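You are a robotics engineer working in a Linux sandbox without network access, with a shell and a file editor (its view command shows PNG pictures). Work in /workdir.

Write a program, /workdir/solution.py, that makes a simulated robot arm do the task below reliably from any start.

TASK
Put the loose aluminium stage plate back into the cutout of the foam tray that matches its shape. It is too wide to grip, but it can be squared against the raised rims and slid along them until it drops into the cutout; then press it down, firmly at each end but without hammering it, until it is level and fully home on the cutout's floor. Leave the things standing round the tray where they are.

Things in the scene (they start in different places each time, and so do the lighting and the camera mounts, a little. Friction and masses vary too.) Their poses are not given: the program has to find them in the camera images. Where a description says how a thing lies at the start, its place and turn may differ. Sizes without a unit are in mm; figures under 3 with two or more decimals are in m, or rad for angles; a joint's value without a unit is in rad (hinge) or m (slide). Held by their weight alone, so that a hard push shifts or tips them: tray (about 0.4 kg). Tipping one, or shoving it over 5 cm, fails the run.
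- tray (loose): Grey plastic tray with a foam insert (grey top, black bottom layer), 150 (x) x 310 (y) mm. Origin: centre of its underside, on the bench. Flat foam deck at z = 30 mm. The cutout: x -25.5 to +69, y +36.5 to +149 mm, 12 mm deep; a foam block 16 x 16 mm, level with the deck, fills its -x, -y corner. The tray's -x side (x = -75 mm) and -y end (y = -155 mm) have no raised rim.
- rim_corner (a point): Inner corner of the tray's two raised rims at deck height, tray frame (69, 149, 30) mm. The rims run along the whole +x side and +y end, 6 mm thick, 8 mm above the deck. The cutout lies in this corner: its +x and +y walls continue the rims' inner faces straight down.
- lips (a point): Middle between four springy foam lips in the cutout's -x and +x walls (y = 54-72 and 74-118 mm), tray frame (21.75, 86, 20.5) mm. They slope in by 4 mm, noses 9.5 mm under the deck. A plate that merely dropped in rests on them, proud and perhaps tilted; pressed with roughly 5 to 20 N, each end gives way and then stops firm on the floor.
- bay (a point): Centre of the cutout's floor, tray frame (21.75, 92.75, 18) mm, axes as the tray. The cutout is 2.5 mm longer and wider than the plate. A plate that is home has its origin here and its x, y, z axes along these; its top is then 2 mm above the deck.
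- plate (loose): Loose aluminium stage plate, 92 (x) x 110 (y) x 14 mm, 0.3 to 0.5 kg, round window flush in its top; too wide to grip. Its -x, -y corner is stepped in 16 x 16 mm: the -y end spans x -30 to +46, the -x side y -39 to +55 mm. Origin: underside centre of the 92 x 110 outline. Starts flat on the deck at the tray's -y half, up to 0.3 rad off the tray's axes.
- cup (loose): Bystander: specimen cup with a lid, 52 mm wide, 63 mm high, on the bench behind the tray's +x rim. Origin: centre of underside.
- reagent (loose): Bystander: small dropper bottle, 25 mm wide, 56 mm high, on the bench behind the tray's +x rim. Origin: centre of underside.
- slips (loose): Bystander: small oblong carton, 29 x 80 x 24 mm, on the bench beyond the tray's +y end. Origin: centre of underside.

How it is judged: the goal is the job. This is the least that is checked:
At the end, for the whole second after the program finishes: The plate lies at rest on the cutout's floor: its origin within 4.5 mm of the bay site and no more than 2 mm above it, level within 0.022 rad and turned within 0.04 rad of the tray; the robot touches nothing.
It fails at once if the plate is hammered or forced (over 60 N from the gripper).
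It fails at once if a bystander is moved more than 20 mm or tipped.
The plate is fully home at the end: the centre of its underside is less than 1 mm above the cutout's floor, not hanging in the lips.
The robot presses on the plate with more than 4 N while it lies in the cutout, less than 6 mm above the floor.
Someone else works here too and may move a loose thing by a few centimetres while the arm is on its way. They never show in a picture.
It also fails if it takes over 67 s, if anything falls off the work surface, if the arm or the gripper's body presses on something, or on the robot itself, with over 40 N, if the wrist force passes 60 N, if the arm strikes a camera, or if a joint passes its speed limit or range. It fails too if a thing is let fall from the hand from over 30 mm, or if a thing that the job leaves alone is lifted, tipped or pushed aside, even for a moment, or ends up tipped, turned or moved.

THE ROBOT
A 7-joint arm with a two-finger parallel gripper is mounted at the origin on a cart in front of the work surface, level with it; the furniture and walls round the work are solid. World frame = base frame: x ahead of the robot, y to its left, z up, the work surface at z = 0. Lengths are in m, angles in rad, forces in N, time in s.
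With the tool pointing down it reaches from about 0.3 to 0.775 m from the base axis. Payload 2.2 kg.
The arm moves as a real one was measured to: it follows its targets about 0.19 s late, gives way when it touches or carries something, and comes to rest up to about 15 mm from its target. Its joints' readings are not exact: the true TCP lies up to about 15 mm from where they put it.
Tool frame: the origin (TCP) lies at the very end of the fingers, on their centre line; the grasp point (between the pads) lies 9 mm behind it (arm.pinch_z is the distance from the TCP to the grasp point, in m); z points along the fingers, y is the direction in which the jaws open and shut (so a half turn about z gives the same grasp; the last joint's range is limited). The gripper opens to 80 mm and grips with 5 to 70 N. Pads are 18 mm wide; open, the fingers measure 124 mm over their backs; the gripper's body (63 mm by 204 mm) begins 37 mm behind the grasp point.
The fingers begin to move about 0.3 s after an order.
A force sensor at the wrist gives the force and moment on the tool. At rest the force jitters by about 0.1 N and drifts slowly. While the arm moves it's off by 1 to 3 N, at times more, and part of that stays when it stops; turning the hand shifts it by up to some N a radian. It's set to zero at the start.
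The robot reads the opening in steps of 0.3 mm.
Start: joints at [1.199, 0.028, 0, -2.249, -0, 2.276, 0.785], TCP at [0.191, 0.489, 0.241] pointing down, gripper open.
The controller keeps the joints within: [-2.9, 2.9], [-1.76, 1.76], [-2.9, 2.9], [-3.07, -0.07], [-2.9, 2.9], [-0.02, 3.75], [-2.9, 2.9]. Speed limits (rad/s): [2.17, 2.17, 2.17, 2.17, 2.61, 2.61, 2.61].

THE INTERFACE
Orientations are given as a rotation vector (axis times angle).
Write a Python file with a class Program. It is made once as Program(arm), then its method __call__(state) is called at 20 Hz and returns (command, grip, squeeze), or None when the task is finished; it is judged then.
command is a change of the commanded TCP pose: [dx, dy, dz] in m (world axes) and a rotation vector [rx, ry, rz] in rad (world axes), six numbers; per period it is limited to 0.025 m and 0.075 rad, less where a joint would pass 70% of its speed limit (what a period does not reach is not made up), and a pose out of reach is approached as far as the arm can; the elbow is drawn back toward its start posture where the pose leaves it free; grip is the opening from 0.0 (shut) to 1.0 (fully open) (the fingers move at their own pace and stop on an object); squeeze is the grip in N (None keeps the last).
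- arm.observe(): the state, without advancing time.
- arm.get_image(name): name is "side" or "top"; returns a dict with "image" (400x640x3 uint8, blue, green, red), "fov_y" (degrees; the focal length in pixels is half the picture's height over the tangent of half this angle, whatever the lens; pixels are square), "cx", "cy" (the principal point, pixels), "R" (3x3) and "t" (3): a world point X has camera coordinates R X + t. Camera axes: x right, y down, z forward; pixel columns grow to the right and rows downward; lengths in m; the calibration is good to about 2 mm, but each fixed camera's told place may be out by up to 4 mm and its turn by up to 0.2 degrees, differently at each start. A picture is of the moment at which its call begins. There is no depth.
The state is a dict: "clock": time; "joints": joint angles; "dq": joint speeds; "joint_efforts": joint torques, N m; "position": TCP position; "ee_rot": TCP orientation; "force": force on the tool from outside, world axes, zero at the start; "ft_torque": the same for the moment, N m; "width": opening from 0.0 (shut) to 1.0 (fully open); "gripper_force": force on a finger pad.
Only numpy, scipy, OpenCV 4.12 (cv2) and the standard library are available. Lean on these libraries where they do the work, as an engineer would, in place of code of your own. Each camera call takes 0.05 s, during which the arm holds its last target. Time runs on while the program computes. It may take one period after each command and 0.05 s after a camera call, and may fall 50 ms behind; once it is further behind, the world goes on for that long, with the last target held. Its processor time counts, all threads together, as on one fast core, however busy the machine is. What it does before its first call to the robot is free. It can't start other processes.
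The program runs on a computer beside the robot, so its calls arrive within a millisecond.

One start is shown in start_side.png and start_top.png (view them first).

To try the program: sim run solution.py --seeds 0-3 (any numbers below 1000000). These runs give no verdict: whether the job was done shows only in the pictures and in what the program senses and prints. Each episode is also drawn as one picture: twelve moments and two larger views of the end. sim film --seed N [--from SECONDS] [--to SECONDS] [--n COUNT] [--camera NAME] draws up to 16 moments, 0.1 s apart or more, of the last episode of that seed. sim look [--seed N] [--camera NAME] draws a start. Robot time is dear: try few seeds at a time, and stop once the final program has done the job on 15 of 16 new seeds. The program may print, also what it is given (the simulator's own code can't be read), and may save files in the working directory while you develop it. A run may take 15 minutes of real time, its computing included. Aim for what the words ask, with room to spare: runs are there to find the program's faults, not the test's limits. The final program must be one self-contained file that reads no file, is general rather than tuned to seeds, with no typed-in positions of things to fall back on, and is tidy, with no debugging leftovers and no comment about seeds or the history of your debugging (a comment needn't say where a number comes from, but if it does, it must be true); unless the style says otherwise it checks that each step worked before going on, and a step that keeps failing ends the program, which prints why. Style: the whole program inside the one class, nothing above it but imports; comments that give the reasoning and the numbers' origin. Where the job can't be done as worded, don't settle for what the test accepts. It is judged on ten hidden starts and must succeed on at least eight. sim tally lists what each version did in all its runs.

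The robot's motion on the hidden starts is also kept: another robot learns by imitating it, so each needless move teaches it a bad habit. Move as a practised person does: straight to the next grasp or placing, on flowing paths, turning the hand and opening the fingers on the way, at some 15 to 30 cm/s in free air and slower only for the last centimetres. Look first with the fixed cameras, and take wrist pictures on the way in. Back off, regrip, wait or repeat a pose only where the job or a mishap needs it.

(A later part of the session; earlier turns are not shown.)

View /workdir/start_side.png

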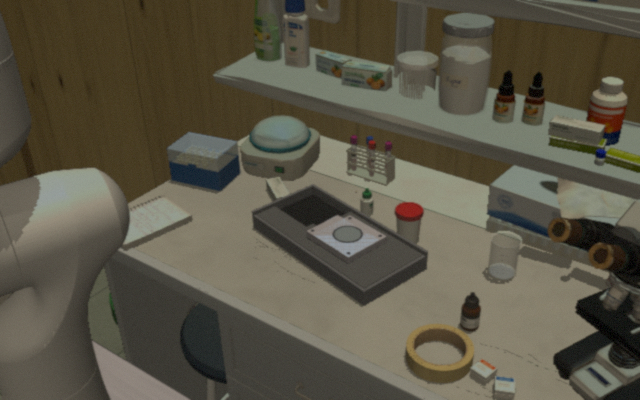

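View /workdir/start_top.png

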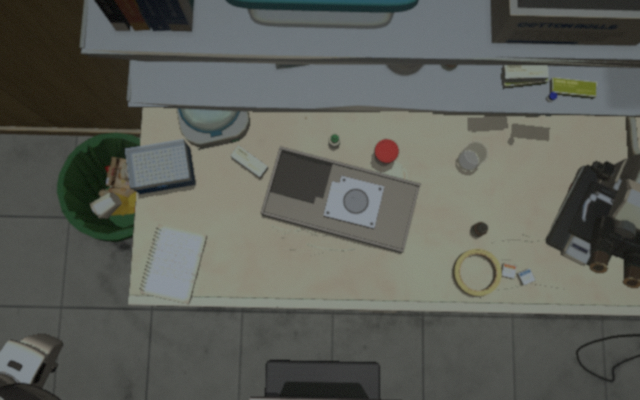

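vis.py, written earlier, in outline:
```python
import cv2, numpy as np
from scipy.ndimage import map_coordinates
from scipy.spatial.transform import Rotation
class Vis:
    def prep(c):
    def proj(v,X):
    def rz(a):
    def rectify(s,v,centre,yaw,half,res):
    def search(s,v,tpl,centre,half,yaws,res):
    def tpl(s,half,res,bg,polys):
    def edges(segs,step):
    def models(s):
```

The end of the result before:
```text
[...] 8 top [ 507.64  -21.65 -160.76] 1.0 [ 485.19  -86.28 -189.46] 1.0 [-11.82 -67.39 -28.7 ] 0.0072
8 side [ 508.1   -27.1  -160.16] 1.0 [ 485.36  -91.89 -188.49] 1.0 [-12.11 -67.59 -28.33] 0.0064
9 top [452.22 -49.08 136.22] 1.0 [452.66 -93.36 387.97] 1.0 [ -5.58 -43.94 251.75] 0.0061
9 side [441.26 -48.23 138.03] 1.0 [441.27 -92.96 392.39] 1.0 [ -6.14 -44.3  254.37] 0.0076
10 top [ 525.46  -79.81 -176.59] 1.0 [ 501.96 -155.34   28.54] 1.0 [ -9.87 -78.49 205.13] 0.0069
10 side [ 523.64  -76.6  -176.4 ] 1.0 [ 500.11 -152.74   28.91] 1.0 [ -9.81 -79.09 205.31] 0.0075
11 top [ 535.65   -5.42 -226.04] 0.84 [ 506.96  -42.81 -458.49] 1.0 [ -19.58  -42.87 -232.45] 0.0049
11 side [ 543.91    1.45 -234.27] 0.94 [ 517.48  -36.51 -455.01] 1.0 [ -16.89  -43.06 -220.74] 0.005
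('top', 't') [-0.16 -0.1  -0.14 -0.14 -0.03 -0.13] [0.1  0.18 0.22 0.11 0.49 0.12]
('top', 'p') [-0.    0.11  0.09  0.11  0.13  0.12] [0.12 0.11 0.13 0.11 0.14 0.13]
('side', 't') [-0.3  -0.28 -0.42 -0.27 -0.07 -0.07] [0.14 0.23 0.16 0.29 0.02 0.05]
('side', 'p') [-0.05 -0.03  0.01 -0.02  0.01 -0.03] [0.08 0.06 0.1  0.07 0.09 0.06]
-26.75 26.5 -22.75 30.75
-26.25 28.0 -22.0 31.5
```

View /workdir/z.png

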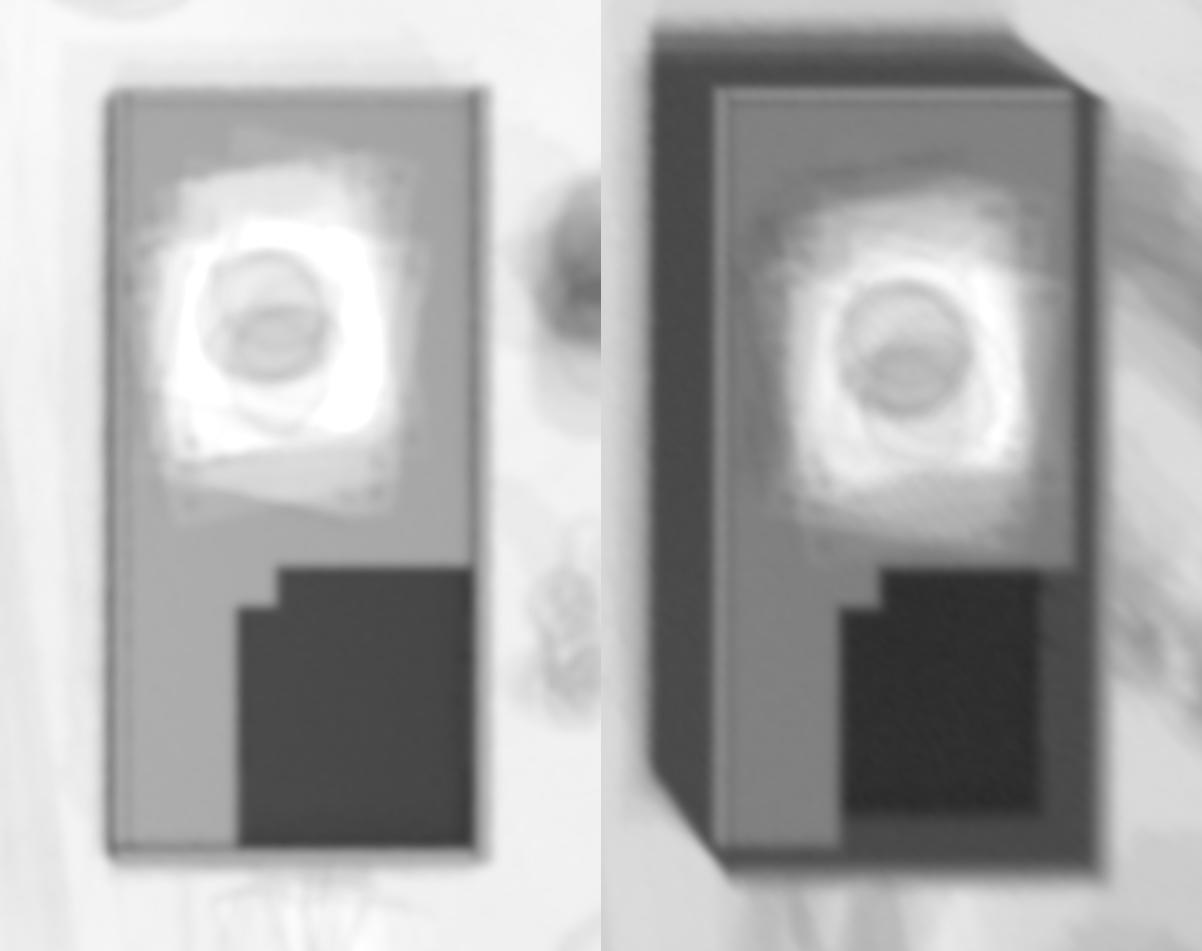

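```bash
cd /workdir; cat > tri.py <<'E'
from vis import *
import pickle
d=pickle.load(open('data/s0.pkl','rb'))
cv2.imwrite('z.png',np.vstack([cv2.resize(d[n]['image'],None,fx=2,fy=2) for n in('top','side')]))
E
python3 tri.py
cat > exp_body.py <<'E'
import pickle
class Program(Vis):
    def __init__(s,arm):
        s.arm=arm; s.g=s.run(); s.log=[]; s.ims=[]; s.grip=1.
    def __call__(s,st):
        s.st=st
        c=next(s.g,None)
        if c is None:
            pickle.dump((s.log,s.ims,s.info),open('/workdir/data/e.pkl','wb')); return None
        s.log.append((st,s.p.copy(),s.yaw))
        return c,s.grip,None
    def snap(s):
        for n in('top','side'):
            st=s.arm.observe(); s.ims.append((n,st,s.arm.get_image(n)))
    def to(s,p,yaw):
        R=Rotation.from_rotvec([0,0,yaw])*Rotation.from_rotvec([np.pi,0,0])
        c=np.r_[p-s.p,(R*s.R.inv()).as_rotvec()]; s.p,s.R,s.yaw=p.copy(),R,yaw
        return c
    def move(s,p,yaw,T,stop=None):
        p0,y0=s.p.copy(),s.yaw; n=int(T*20)
        for i in range(1,n+1):
            u=i/n; u=u if stop else u**3*(10-15*u+6*u*u)
            yield s.to(p0+u*(p-p0),y0+u*(yaw-y0))
            if stop and stop(): return
    def run(s):
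        box=np.array([[-1,-1],[1,-1],[1,1],[-1,1]])
        th=np.linspace(0,2*np.pi,40,endpoint=False); circ=np.c_[np.cos(th),np.sin(th)]
        tt=s.tpl((.091,.171),.004,150,[(box*[.075,.155],80),(s.CUT,20),(circ*.05+[0,-.065],140)])
        tp=s.tpl((.054,.064),.002,70,[(s.PLATE,170),(circ*.025,110)])
        s.snap(); v=s.prep(s.ims[0][2])
        a=s.search(v,tt,np.array([.53,0,.03]),(.3,.4),np.arange(-.6,.61,.05),.004)
        c=np.r_[a[1][:2],.044]+s.rz(a[1][2])@[0,-.06,0]
        b=s.search(v,tp,c,(.11,.14),a[1][2]+np.arange(-.6,.61,.03),.002)[1]
        s.info=a[1],b
        s.p=s.st['position'].copy(); s.R=Rotation.from_rotvec(s.st['ee_rot']); x=s.R.as_matrix()[:,0]; s.yaw=np.arctan2(x[1],x[0])
        W=lambda q:np.r_[b[:2],0]+s.rz(b[2])@q
        y=b[2]+np.pi/4
        yield from s.move(W([-.024,-.033,.10]),y,3.)
        yield from s.move(s.p,y,.7); s.snap()
        yield from s.move(W([-.024,-.033,.065]),y,.7)
        yield from s.move(s.p,y,.7); s.snap()
        yield from s.move(W([.0,.0,.065]),y,1.5,lambda:False)
        yield from s.move(s.p,y,.7); s.snap()
        f0=s.st['force'][2]
        yield from s.move(W([.0,.0,.0]),y,4.,lambda:s.st['force'][2]-f0>15)
        yield from s.move(s.p,y,1.); s.snap()
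        yield from s.move(s.p+[0,0,.04],y,2.,lambda:False)
        s.grip=.4
        yield from s.move(W([.008,-.064,.07]),b[2]+np.pi/2,1.5)
        yield from s.move(s.p,s.yaw,.7); s.snap()
        yield from s.move(W([.008,.08,.07]),s.yaw,3,lambda:False)
        yield from s.move(s.p,s.yaw,.7); s.snap()
E
cat vis.py exp_body.py > exp.py; sim run exp.py --seeds 4; python3 -c "import matplotlib; print(matplotlib.__version__)"
cat > t5.py <<'E'
from vis import *
import pickle
np.set_printoptions(precision=1,suppress=True,linewidth=200)
log,ims,info=pickle.load(open('data/e.pkl','rb'))
for st,p,y in log[::3]:
    R=Rotation.from_rotvec(st['ee_rot']).as_matrix()
    print('%.2f'%st['clock'],p*1e3,(st['position']-p)*1e3,'%.0f'%(1e3*(np.arctan2(R[1,0],R[0,0])-y)),R[:2,2]*1e3,st['force'],st['ft_torque']*10)
s=Vis();T={'top':[],'side':[]}
for n,st,c in ims[2:]:
    v=s.prep(c); o=s.proj(v,np.r_[info[0][:2],.06]).astype(int)-[105,80];k=3
    im=cv2.resize(cv2.convertScaleAbs(v['bgr'][o[1]:o[1]+160,o[0]:o[0]+210],alpha=1.3),None,fx=k,fy=k,interpolation=cv2.INTER_CUBIC)
    R=Rotation.from_rotvec(st['ee_rot']).as_matrix()
    for a in(-1,1):
      for b in(-1,1):
        cv2.circle(im,tuple(((s.proj(v,st['position']+R@[b*.009,a*.04*st['width'],0])-o+.5)*k).astype(int)),2,(0,0,255),-1)
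    T[n].append(im)
cv2.imwrite('z2.png',np.vstack([np.hstack(T[n][i:i+3]) for i in(0,3) for n in T]))
E
python3 t5.py
```

View /workdir/z.png

View /workdir/z2.png

```text
seed 4: ran (20.95 s)
  peaks (forces smoothed over 0.04 s; joint_speed as a share of its limit): {'wrist_N': 17.14, 'joint_speed': 0.39}
seed 4 drawn, picture: /workdir/pics/film_27_4.png
1 run
0.00 [191.5 489.2 242. ] [-0.  0.  0.] 0 [0.6 1.6] [0. 0. 0.] [ 0.1 -0.1  0.1]
0.25 [192.4 487.7 241.6] [-0.8  1.5  0.4] 2 [0.6 1.6] [0.1 0.  0.1] [ 0.  -0.   0.1]
0.40 [195.7 481.7 240.1] [-3.8  7.4  1.9] 10 [0.7 1.6] [-0.2  0.1  0.1] [0.1 0.1 0. ]
0.55 [202.6 468.9 236.9] [-8.6 18.9  4.6] 24 [0.4 0.6] [-0.4  0.5 -0. ] [0.5 0.3 0. ]
0.70 [213.9 448.3 231.8] [-14.2  32.8   5.9] 39 [-2.9 -7.9] [-0.5  0.9 -0. ] [0.9 0.1 0.2]
0.85 [229.7 419.5 224.7] [-20.   47.    7.1] 51 [ -7.7 -18. ] [-0.2  1.5  0. ] [1.  0.2 0.1]
1.00 [249.8 382.9 215.6] [-25.1  60.7   9.4] 65 [-11.  -20.3] [-0.1  0.8 -0.4] [ 1.1  0.  -0. ]
1.15 [273.5 339.5 204.8] [-29.2  72.2  11.8] 78 [-14.9 -19.8] [-0.1  1.2  0.9] [0.9 0.1 0. ]
1.30 [300.2 290.9 192.8] [-32.   80.1  14. ] 90 [-16.1 -19.6] [0.  1.3 0.3] [ 0.9 -0.1  0. ]
1.45 [328.8 238.8 179.8] [-33.9  84.4  15.8] 98 [-16.5 -18.6] [ 1.3  0.8 -0.6] [ 0.7 -0.3  0. ]
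1.60 [358.1 185.3 166.6] [-35.4  85.   17.1] 102 [-16.5 -15.8] [-0.2  0.2  0.2] [ 0.4 -0.2  0. ]
1.75 [387.  132.4 153.5] [-37.   82.6  18.6] 102 [-15.8  -9.8] [ 1.1 -0.6 -0.6] [ 0.1 -0.4  0. ]
1.90 [414.4  82.4 141. ] [-39.2  77.8  22.4] 98 [-11.9   1.6] [0.6 0.6 0.4] [ 0.  -0.2 -0.1]
2.05 [439.3  37.1 129.8] [-41.   69.7  23.8] 96 [-3.1  3.8] [0.1 0.6 0.6] [-0.5 -0.1  0. ]
2.20 [460.6  -1.9 120.1] [-41.8  61.2  23.2] 86 [-0.8  7.9] [0.  0.2 0.2] [-0.5  0.2 -0.1]
2.35 [477.9 -33.3 112.3] [-37.7  51.7  22. ] 72 [-0.2  9.5] [ 1.   0.1 -0.4] [-0.4 -0.  -0. ]
2.50 [490.7 -56.7 106.5] [-30.8  39.4  19.4] 55 [-0.7  5.6] [ 0.6 -0.5 -0.3] [-0.2 -0.1 -0.1]
2.65 [499.1 -72.  102.7] [-23.   25.5  15.2] 37 [-0.1 -1.4] [ 0.2 -0.1  0.7] [-0.4 -0.2 -0.1]
2.80 [503.5 -80.1 100.7] [-15.6  13.5  10.3] 21 [-0.2 -7.6] [-0.  -0.1  0. ] [-0.2 -0.2  0. ]
2.95 [505.  -82.8 100. ] [-9.3  4.4  5.9] 9 [ -1. -12.] [ 0.3  0.9 -0.1] [-0.  -0.1 -0. ]
3.10 [505.1 -83.  100. ] [-5.2 -0.4  3. ] 1 [ -1.5 -12.7] [ 0.1  0.3 -0.1] [ 0.1  0.  -0.1]
3.25 [505.1 -83.  100. ] [-3.5 -0.8  1.8] -1 [-1.2 -9.1] [ 0.1  0.9 -0.1] [ 0.3  0.1 -0.1]
3.40 [505.1 -83.  100. ] [-2.9  0.1  1.3] -1 [-0.7 -4.1] [0.5 0.7 0.1] [ 0.2  0.1 -0.1]
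3.55 [505.1 -83.  100. ] [-2.6  0.8  0.8] -2 [-0.6  0.6] [ 0.3  0.7 -0. ] [0.2 0.1 0. ]
3.70 [505.1 -83.  100. ] [-2.4  1.1  0.4] -2 [-0.7  4.3] [0.4 0.8 0.2] [0.2 0.2 0. ]
3.95 [505.1 -83.   99.2] [-2.3  0.7  0.6] 4 [-1.8  6.2] [0.1 0.9 0. ] [ 0.1  0.1 -0. ]
4.10 [505.1 -83.   91.4] [-2.3  0.4  8.1] 6 [-2.3  6.8] [ 0.1  0.7 -0.1] [ 0.  0. -0.]
4.25 [505.1 -83.   77.9] [-2.8  1.2 20.3] 7 [-4.1 10. ] [0.2 0.6 0.3] [0.2 0.1 0.1]
4.40 [505.1 -83.   67.4] [-3.   1.2 24. ] 7 [-3.9  9.7] [0.  0.6 0.6] [ 0.1 -0.   0. ]
4.55 [505.1 -83.   65. ] [-4.2  0.8 13.9] 8 [-5.8  5.9] [ 0.2  1.1 -0.6] [ 0.1 -0.1  0. ]
4.70 [505.1 -83.   65. ] [-5.6  0.8  3.8] 8 [-10.1   4.4] [ 0.2  0.5 -0.5] [ 0.1  0.2 -0.1]
4.85 [505.1 -83.   65. ] [-5.1  0.9  1. ] 8 [-11.3   6.4] [0.2 0.6 0.1] [ 0.1  0.1 -0. ]
5.00 [505.1 -83.   65. ] [-3.9  0.7  1.5] 9 [-9.4  7.5] [0.2 0.7 0.2] [ 0.2 -0.1  0. ]
5.15 [505.1 -83.   65. ] [-3.5  0.5  1.5] 9 [-9.3  7.6] [0.  1.  0.1] [ 0.2 -0.1 -0. ]
5.30 [506.3 -82.3  65. ] [-4.7 -0.2  1.3] 9 [-9.9  7.6] [ 0.1  0.8 -0. ] [ 0.2 -0.  -0. ]
5.55 [509.8 -80.2  65. ] [-8.  -2.2  1.2] 9 [-10.3   7.6] [-0.1  0.6  0. ] [-0.   0.2  0. ]
5.70 [513.3 -78.1  65. ] [-9.4 -2.8  2.2] 9 [-7.2  7.2] [0.2 0.5 0.3] [0. 0. 0.]
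5.85 [516.8 -76.1  65. ] [-9.4 -2.4  3.4] 9 [-2.8  6.6] [-0.2  0.6  0.1] [ 0.1  0.1 -0. ]
6.00 [520.3 -74.   65. ] [-9.2 -2.2  3.7] 10 [0.7 5.7] [ 0.1  0.5 -0.2] [ 0.2  0.2 -0. ]
6.15 [523.8 -71.9  65. ] [-9.  -2.3  3.5] 10 [3.5 4.8] [ 0.2  0.6 -0.5] [0.1 0.2 0. ]
6.30 [527.4 -69.9  65. ] [-8.7 -2.5  3.2] 10 [6.3 3.9] [-0.1  0.4  0.2] [ 0.1  0.3 -0. ]
6.45 [530.9 -67.8  65. ] [-8.4 -2.6  3. ] 10 [9.4 3. ] [ 0.1  0.5 -0.2] [ 0.1  0.3 -0.1]
6.60 [534.4 -65.7  65. ] [-8.  -2.6  2.9] 10 [12.6  2.3] [0.1 0.8 0.1] [ 0.2  0.2 -0. ]
6.75 [537.9 -63.6  65. ] [-7.7 -2.7  2.8] 10 [15.9  1.5] [ 0.1  0.6 -0. ] [ 0.1  0.4 -0. ]
6.90 [540.3 -62.3  65. ] [-6.2 -2.   2.6] 10 [19.1  0.9] [ 0.5  0.7 -0. ] [0.1 0.3 0. ]
7.05 [540.3 -62.3  65. ] [-2.8 -0.1  2.4] 10 [20.1  0.8] [0.1 0.8 0.2] [ 0.3  0.2 -0. ]
7.20 [540.3 -62.3  65. ] [-1.2  0.6  2. ] 10 [20.3  0.6] [0.3 0.5 0.1] [ 0.1  0.3 -0.1]
7.35 [540.3 -62.3  65. ] [-1.1  0.3  1.7] 10 [20.   0.5] [0.3 0.6 0.1] [ 0.2  0.4 -0. ]
7.50 [540.3 -62.3  65. ] [-1.1 -0.   1.7] 10 [19.8  0.5] [ 0.2  0.7 -0. ] [0.2 0.4 0. ]
7.75 [540.3 -62.3  63.4] [-1.1 -0.   3.2] 10 [19.6  0.6] [ 0.3  0.7 -0.2] [ 0.2  0.3 -0.1]
7.90 [540.3 -62.3  60.9] [-1.2  0.   5.4] 10 [19.1  0.8] [ 0.5  0.9 -0. ] [0.2 0.3 0. ]
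8.05 [540.3 -62.3  58.5] [-1.8  0.2  6.4] 10 [16.5  1.2] [ 0.4  0.8 -0.1] [0.3 0.3 0.1]
8.20 [540.3 -62.3  56.1] [-2.4  0.2  6.5] 10 [12.9  1.7] [ 0.3  0.6 -0.1] [ 0.2  0.3 -0.1]
8.35 [540.3 -62.3  53.6] [-2.8  0.2  6.5] 10 [9.2 2.1] [-0.   0.9 -0.1] [ 0.2  0.2 -0.1]
8.50 [540.3 -62.3  51.2] [-3.2  0.2  6.7] 10 [5.8 2.6] [-0.2  0.8 -0. ] [ 0.2  0.2 -0. ]
8.65 [540.3 -62.3  48.8] [-3.5  0.2  6.9] 9 [2.6 3. ] [ 0.3  0.5 -0. ] [ 0.1  0.1 -0.1]
8.80 [540.3 -62.3  46.3] [-3.9  0.2  7.1] 9 [-0.7  3.3] [0.4 0.6 0.1] [0.1 0.1 0. ]
8.95 [540.3 -62.3  43.9] [-4.2  0.2  7.3] 9 [-4.   3.7] [0.3 0.6 0.3] [0. 0. 0.]
9.10 [540.3 -62.3  41.4] [-4.4  0.2  7.7] 9 [-6.8  3.9] [-3.2  1.5  7.5] [-1.3  6.4 -1.2]
9.25 [540.3 -62.3  39. ] [-4.2  0.2 10.1] 8 [-6.5  3.7] [-1.   0.9  3.4] [-0.8  1.9 -0.5]
9.40 [540.3 -62.3  36.6] [-4.2  0.2 12.5] 8 [-6.6  3.7] [-1.4  0.9  4.6] [-1.   2.5 -0.6]
9.55 [540.3 -62.3  34.1] [-4.2  0.2 14.9] 7 [-6.4  3.6] [-2.2  1.1  6.6] [-1.4  4.4 -1. ]
9.70 [540.3 -62.3  31.7] [-4.1  0.2 17.3] 5 [-6.1  3.4] [-3.3  1.4  8.4] [-1.6  6.2 -1.3]
9.85 [540.3 -62.3  29.2] [-3.7  0.2 19.6] 5 [-4.1  2.8] [-3.4  1.1  9.5] [-2.2  6.1 -1.2]
10.00 [540.3 -62.3  26.8] [-3.3  0.1 21.9] 4 [-1.9  2.2] [-4.   1.3 11. ] [-2.6  6.8 -1.4]
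10.15 [540.3 -62.3  24.4] [-2.9  0.1 24.3] 4 [0.  1.7] [-4.5  1.6 12.3] [-2.9  7.7 -1.5]
10.30 [540.3 -62.3  21.9] [-2.5  0.  26.6] 4 [2.  1.1] [-4.9  1.8 13.8] [-3.4  8.4 -1.6]
10.45 [540.3 -62.3  20.3] [-2.1 -0.  28.1] 4 [4.  0.5] [-5.4  1.8 15.2] [-3.9  9.  -1.6]
10.60 [540.3 -62.3  20.3] [-1.7 -0.1 28. ] 4 [ 6.  -0.1] [-5.3  1.8 16. ] [-4.1  9.2 -1.6]
10.75 [540.3 -62.3  20.3] [-1.6 -0.1 28. ] 4 [ 6.4 -0.3] [-5.5  2.1 15.9] [-4.   9.2 -1.6]
10.90 [540.3 -62.3  20.3] [-1.6 -0.1 28. ] 4 [ 6.4 -0.4] [-5.7  2.  16.1] [-4.   9.2 -1.6]
11.05 [540.3 -62.3  20.3] [-1.6 -0.1 28. ] 4 [ 6.4 -0.5] [-5.6  2.  16.2] [-4.   9.3 -1.6]
11.20 [540.3 -62.3  20.3] [-1.6 -0.1 28. ] 4 [ 6.4 -0.6] [-5.5  2.  16. ] [-4.   9.4 -1.6]
11.35 [540.3 -62.3  20.3] [-1.6 -0.1 28. ] 4 [ 6.4 -0.6] [-5.6  1.8 16. ] [-4.   9.4 -1.5]
11.60 [540.3 -62.3  22.3] [-1.6 -0.1 26. ] 4 [ 6.4 -0.7] [-5.6  1.9 16.4] [-3.9  9.5 -1.6]
11.75 [540.3 -62.3  25.3] [-1.6 -0.1 23. ] 4 [ 6.3 -0.8] [-5.7  1.9 16.3] [-4.   9.4 -1.7]
11.90 [540.3 -62.3  28.3] [-1.5 -0.1 20. ] 4 [ 6.4 -0.9] [-5.7  1.9 15.7] [-3.9  9.9 -1.6]
12.05 [540.3 -62.3  31.3] [-1.5 -0.1 17. ] 4 [ 6.4 -1. ] [-5.9  1.9 15.5] [-3.6 10.3 -1.8]
12.20 [540.3 -62.3  34.3] [-1.4 -0.1 14. ] 4 [ 6.6 -0.9] [-5.4  1.9 13.8] [-3.2  9.6 -1.7]
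12.35 [540.3 -62.3  37.3] [-1.4 -0.1 11.1] 4 [ 6.7 -0.7] [-4.9  1.9 12. ] [-2.7  9.1 -1.7]
12.50 [540.3 -62.3  40.3] [-1.3 -0.1  8.2] 4 [ 6.9 -0.5] [-4.1  1.7 10. ] [-2.1  7.5 -1.3]
12.65 [540.3 -62.3  43.3] [-1.3 -0.1  5.2] 4 [ 7.  -0.3] [-3.6  1.6  8.5] [-1.7  7.1 -1.3]
12.80 [540.3 -62.3  46.3] [-1.2 -0.1  2.3] 4 [ 7.2 -0.1] [-2.5  1.1  6.2] [-1.3  4.7 -0.9]
12.95 [540.3 -62.3  49.3] [-1.1 -0.1 -0.6] 4 [7.4 0.1] [-2.4  1.   4.1] [-0.9  4.5 -0.9]
13.10 [540.3 -62.3  52.3] [-1.  -0.1 -3.6] 4 [7.6 0.3] [-1.7  1.   2.5] [-0.4  3.4 -0.7]
13.25 [540.3 -62.3  55.3] [-0.7 -0.2 -6.4] 4 [8.2 0.4] [-0.1  0.9  0.2] [ 0.2  0.5 -0.1]
13.40 [540.3 -62.3  58.3] [ 0.6 -0.1 -8.6] 5 [10.6  0.3] [-0.1  0.7  0.2] [ 0.2  0.4 -0. ]
13.55 [540.2 -62.3  60.3] [ 1.8 -0.2 -9.2] 5 [13.8  0. ] [ 0.   0.6 -0.1] [ 0.2  0.4 -0. ]
13.70 [539.9 -63.5  60.5] [ 3.   0.9 -7. ] -10 [16.3 -0.1] [-0.1  1.  -0.1] [ 0.2  0.3 -0. ]
13.85 [538.7 -67.6  61.2] [ 4.6  4.9 -6. ] -60 [17.3 -0.9] [ 0.2  0.7 -0. ] [0.4 0.3 0.1]
14.00 [536.4 -75.3  62.3] [ 6.8 11.1 -6.7] -134 [17.1 -2.8] [0.1 1.2 0.2] [ 0.5  0.4 -0.1]
14.15 [533.4 -85.6  64. ] [ 9.2 16.2 -7.9] -197 [16.7 -3.5] [0.4 1.3 0. ] [ 0.5  0.4 -0.1]
14.30 [530.  -97.1  65.8] [11.4 18.  -8.6] -236 [16.5 -3.8] [-0.4  0.8 -0.6] [ 0.3  0.4 -0.1]
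14.45 [ 526.8 -108.    67.5] [12.8 16.7 -8.6] -242 [16.7 -3.6] [ 0.3 -0.5  0.7] [0.2 0.4 0.1]
14.60 [ 524.3 -116.6   68.8] [12.6 12.9 -8.1] -213 [17.1 -3.1] [-0.2 -0.2  0.2] [-0.2  0.4  0.1]
14.75 [ 522.7 -122.    69.7] [11.2  7.7 -7.3] -158 [17.5 -2.3] [ 0.3 -0.2 -0.2] [-0.4  0.6  0.2]
14.90 [ 522.1 -124.    70. ] [ 9.4  2.4 -6.3] -93 [17.9 -1.6] [ 0.4  0.1 -0.5] [-0.4  0.5  0.1]
15.05 [ 522.1 -124.2   70. ] [ 8.2 -1.  -5.5] -43 [18.3 -1.1] [ 0.1 -0.5 -0.1] [-0.4  0.5  0.1]
15.20 [ 522.1 -124.2   70. ] [ 7.9 -1.3 -5.3] -23 [18.3 -1.2] [ 0.3 -0.1  0. ] [-0.2  0.5 -0. ]
15.35 [ 522.1 -124.2   70. ] [ 7.8 -1.3 -5.3] -16 [18.2 -1.1] [ 0.3 -0.3 -0.1] [-0.2  0.5  0. ]
15.50 [ 522.1 -124.2   70. ] [ 7.7 -1.3 -5.3] -13 [18.1 -1.1] [ 0.1  0.2 -0.1] [-0.2  0.5  0. ]
15.65 [ 522.1 -124.2   70. ] [ 7.7 -1.3 -5.3] -12 [18.  -1.1] [ 0.3  0.2 -0. ] [-0.1  0.5  0. ]
15.90 [ 524.  -119.8   70. ] [ 5.8 -5.6 -5.3] -10 [18.  -1.1] [0.2 0.  0.1] [-0.2  0.6  0. ]
16.05 [ 526.9 -113.1   70. ] [  3.2 -11.2  -5.3] -8 [18.  -1.1] [-0.3 -0.4 -0.2] [-0.6  0.5  0. ]
16.20 [ 529.7 -106.5   70. ] [  1.5 -12.5  -5.3] 2 [18.  -0.9] [-0.5  0.  -0.2] [-0.4  0.6  0. ]
16.35 [532.6 -99.9  70. ] [  0.2 -11.8  -5.4] 14 [17.9 -1.1] [-0.2 -0.1 -0.2] [-0.2  0.5  0. ]
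16.50 [535.5 -93.3  70. ] [ -1.2 -11.2  -5.4] 18 [17.7 -1.6] [0.2 0.3 0.2] [-0.2  0.5  0. ]
16.65 [538.3 -86.7  70. ] [ -2.4 -11.   -5.2] 20 [18.1 -2.3] [ 0.5  0.1 -0.3] [-0.1  0.5  0.1]
16.80 [541.2 -80.1  70. ] [ -3.1 -11.1  -4.4] 21 [18.5 -3.1] [ 0.1 -0.1  0.2] [-0.2  0.5  0.1]
16.95 [544.1 -73.5  70. ] [ -3.5 -11.3  -3.3] 21 [18.8 -4. ] [-0.   0.2  0.3] [-0.3  0.5  0. ]
17.10 [547.  -66.9  70. ] [ -3.9 -11.4  -2.2] 22 [19.1 -4.8] [ 0.   0.  -0.1] [-0.2  0.5  0.1]
17.25 [549.8 -60.3  70. ] [ -4.5 -11.4  -1.1] 22 [19.4 -5.6] [ 0.5 -0.4  0. ] [-0.2  0.5  0. ]
17.40 [552.7 -53.7  70. ] [ -5.  -11.5   0.1] 22 [19.8 -6. ] [ 0.4 -0.1  0.2] [-0.   0.5 -0. ]
17.55 [555.6 -47.1  70. ] [ -5.6 -11.5   1.4] 22 [20.2 -6.2] [ 0.2  0.3 -0.1] [-0.1  0.5  0.1]
17.70 [558.4 -40.5  70. ] [ -6.  -11.6   2.3] 22 [20.6 -6.2] [0.4 0.4 0. ] [-0.1  0.5  0.1]
17.85 [561.3 -33.9  70. ] [ -6.2 -11.6   2.5] 22 [20.7 -6. ] [-0.1  0.1  0.3] [-0.1  0.5  0. ]
18.00 [564.2 -27.3  70. ] [ -6.3 -11.6   2.4] 22 [20.7 -5.8] [ 0.2  0.3 -0.2] [-0.2  0.5  0. ]
18.15 [567.  -20.7  70. ] [ -6.3 -11.7   2.3] 22 [20.7 -5.5] [0.4 0.1 0.3] [-0.1  0.5  0. ]
18.30 [569.9 -14.1  70. ] [ -6.3 -11.8   2.3] 22 [20.7 -5.3] [-0.3 -0.6 -0.8] [-0.2  0.5  0. ]
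18.45 [572.8  -7.5  70. ] [ -6.3 -11.8   2.4] 22 [20.7 -5. ] [-0.4  0.1  0.2] [-0.2  0.5  0. ]
18.60 [575.7  -0.9  70. ] [ -6.3 -11.8   2.4] 22 [20.7 -4.8] [-0.1  0.1 -0.2] [-0.2  0.4 -0. ]
18.75 [578.5   5.7  70. ] [ -6.4 -11.9   2.4] 22 [20.7 -4.6] [-0.  -0.   0.2] [-0.2  0.5 -0. ]
18.90 [579.5   7.9  70. ] [-4.5 -7.5  2.5] 22 [20.7 -4.4] [-0.3 -0.5  0.3] [-0.2  0.4  0. ]
19.05 [579.5   7.9  70. ] [-2.1 -2.1  2.4] 22 [20.8 -4.2] [0.3 0.2 0. ] [0.1 0.4 0.1]
19.20 [579.5   7.9  70. ] [-1.3 -1.1  2. ] 22 [20.8 -4.5] [ 0.2 -0.  -0.1] [-0.   0.4 -0. ]
19.35 [579.5   7.9  70. ] [-1.2 -2.1  1.7] 19 [20.6 -5.1] [0.2 0.2 0. ] [-0.2  0.5  0. ]
19.50 [579.5   7.9  70. ] [-1.2 -2.6  1.7] 18 [20.5 -5.3] [0.1 0.1 0.1] [-0.2  0.4  0. ]
Traceback (most recent call last):
  File "<string>", line 1, in <module>
    import matplotlib; print(matplotlib.__version__)
    ^^^^^^^^^^^^^^^^^
ModuleNotFoundError: No module named 'matplotlib'
```

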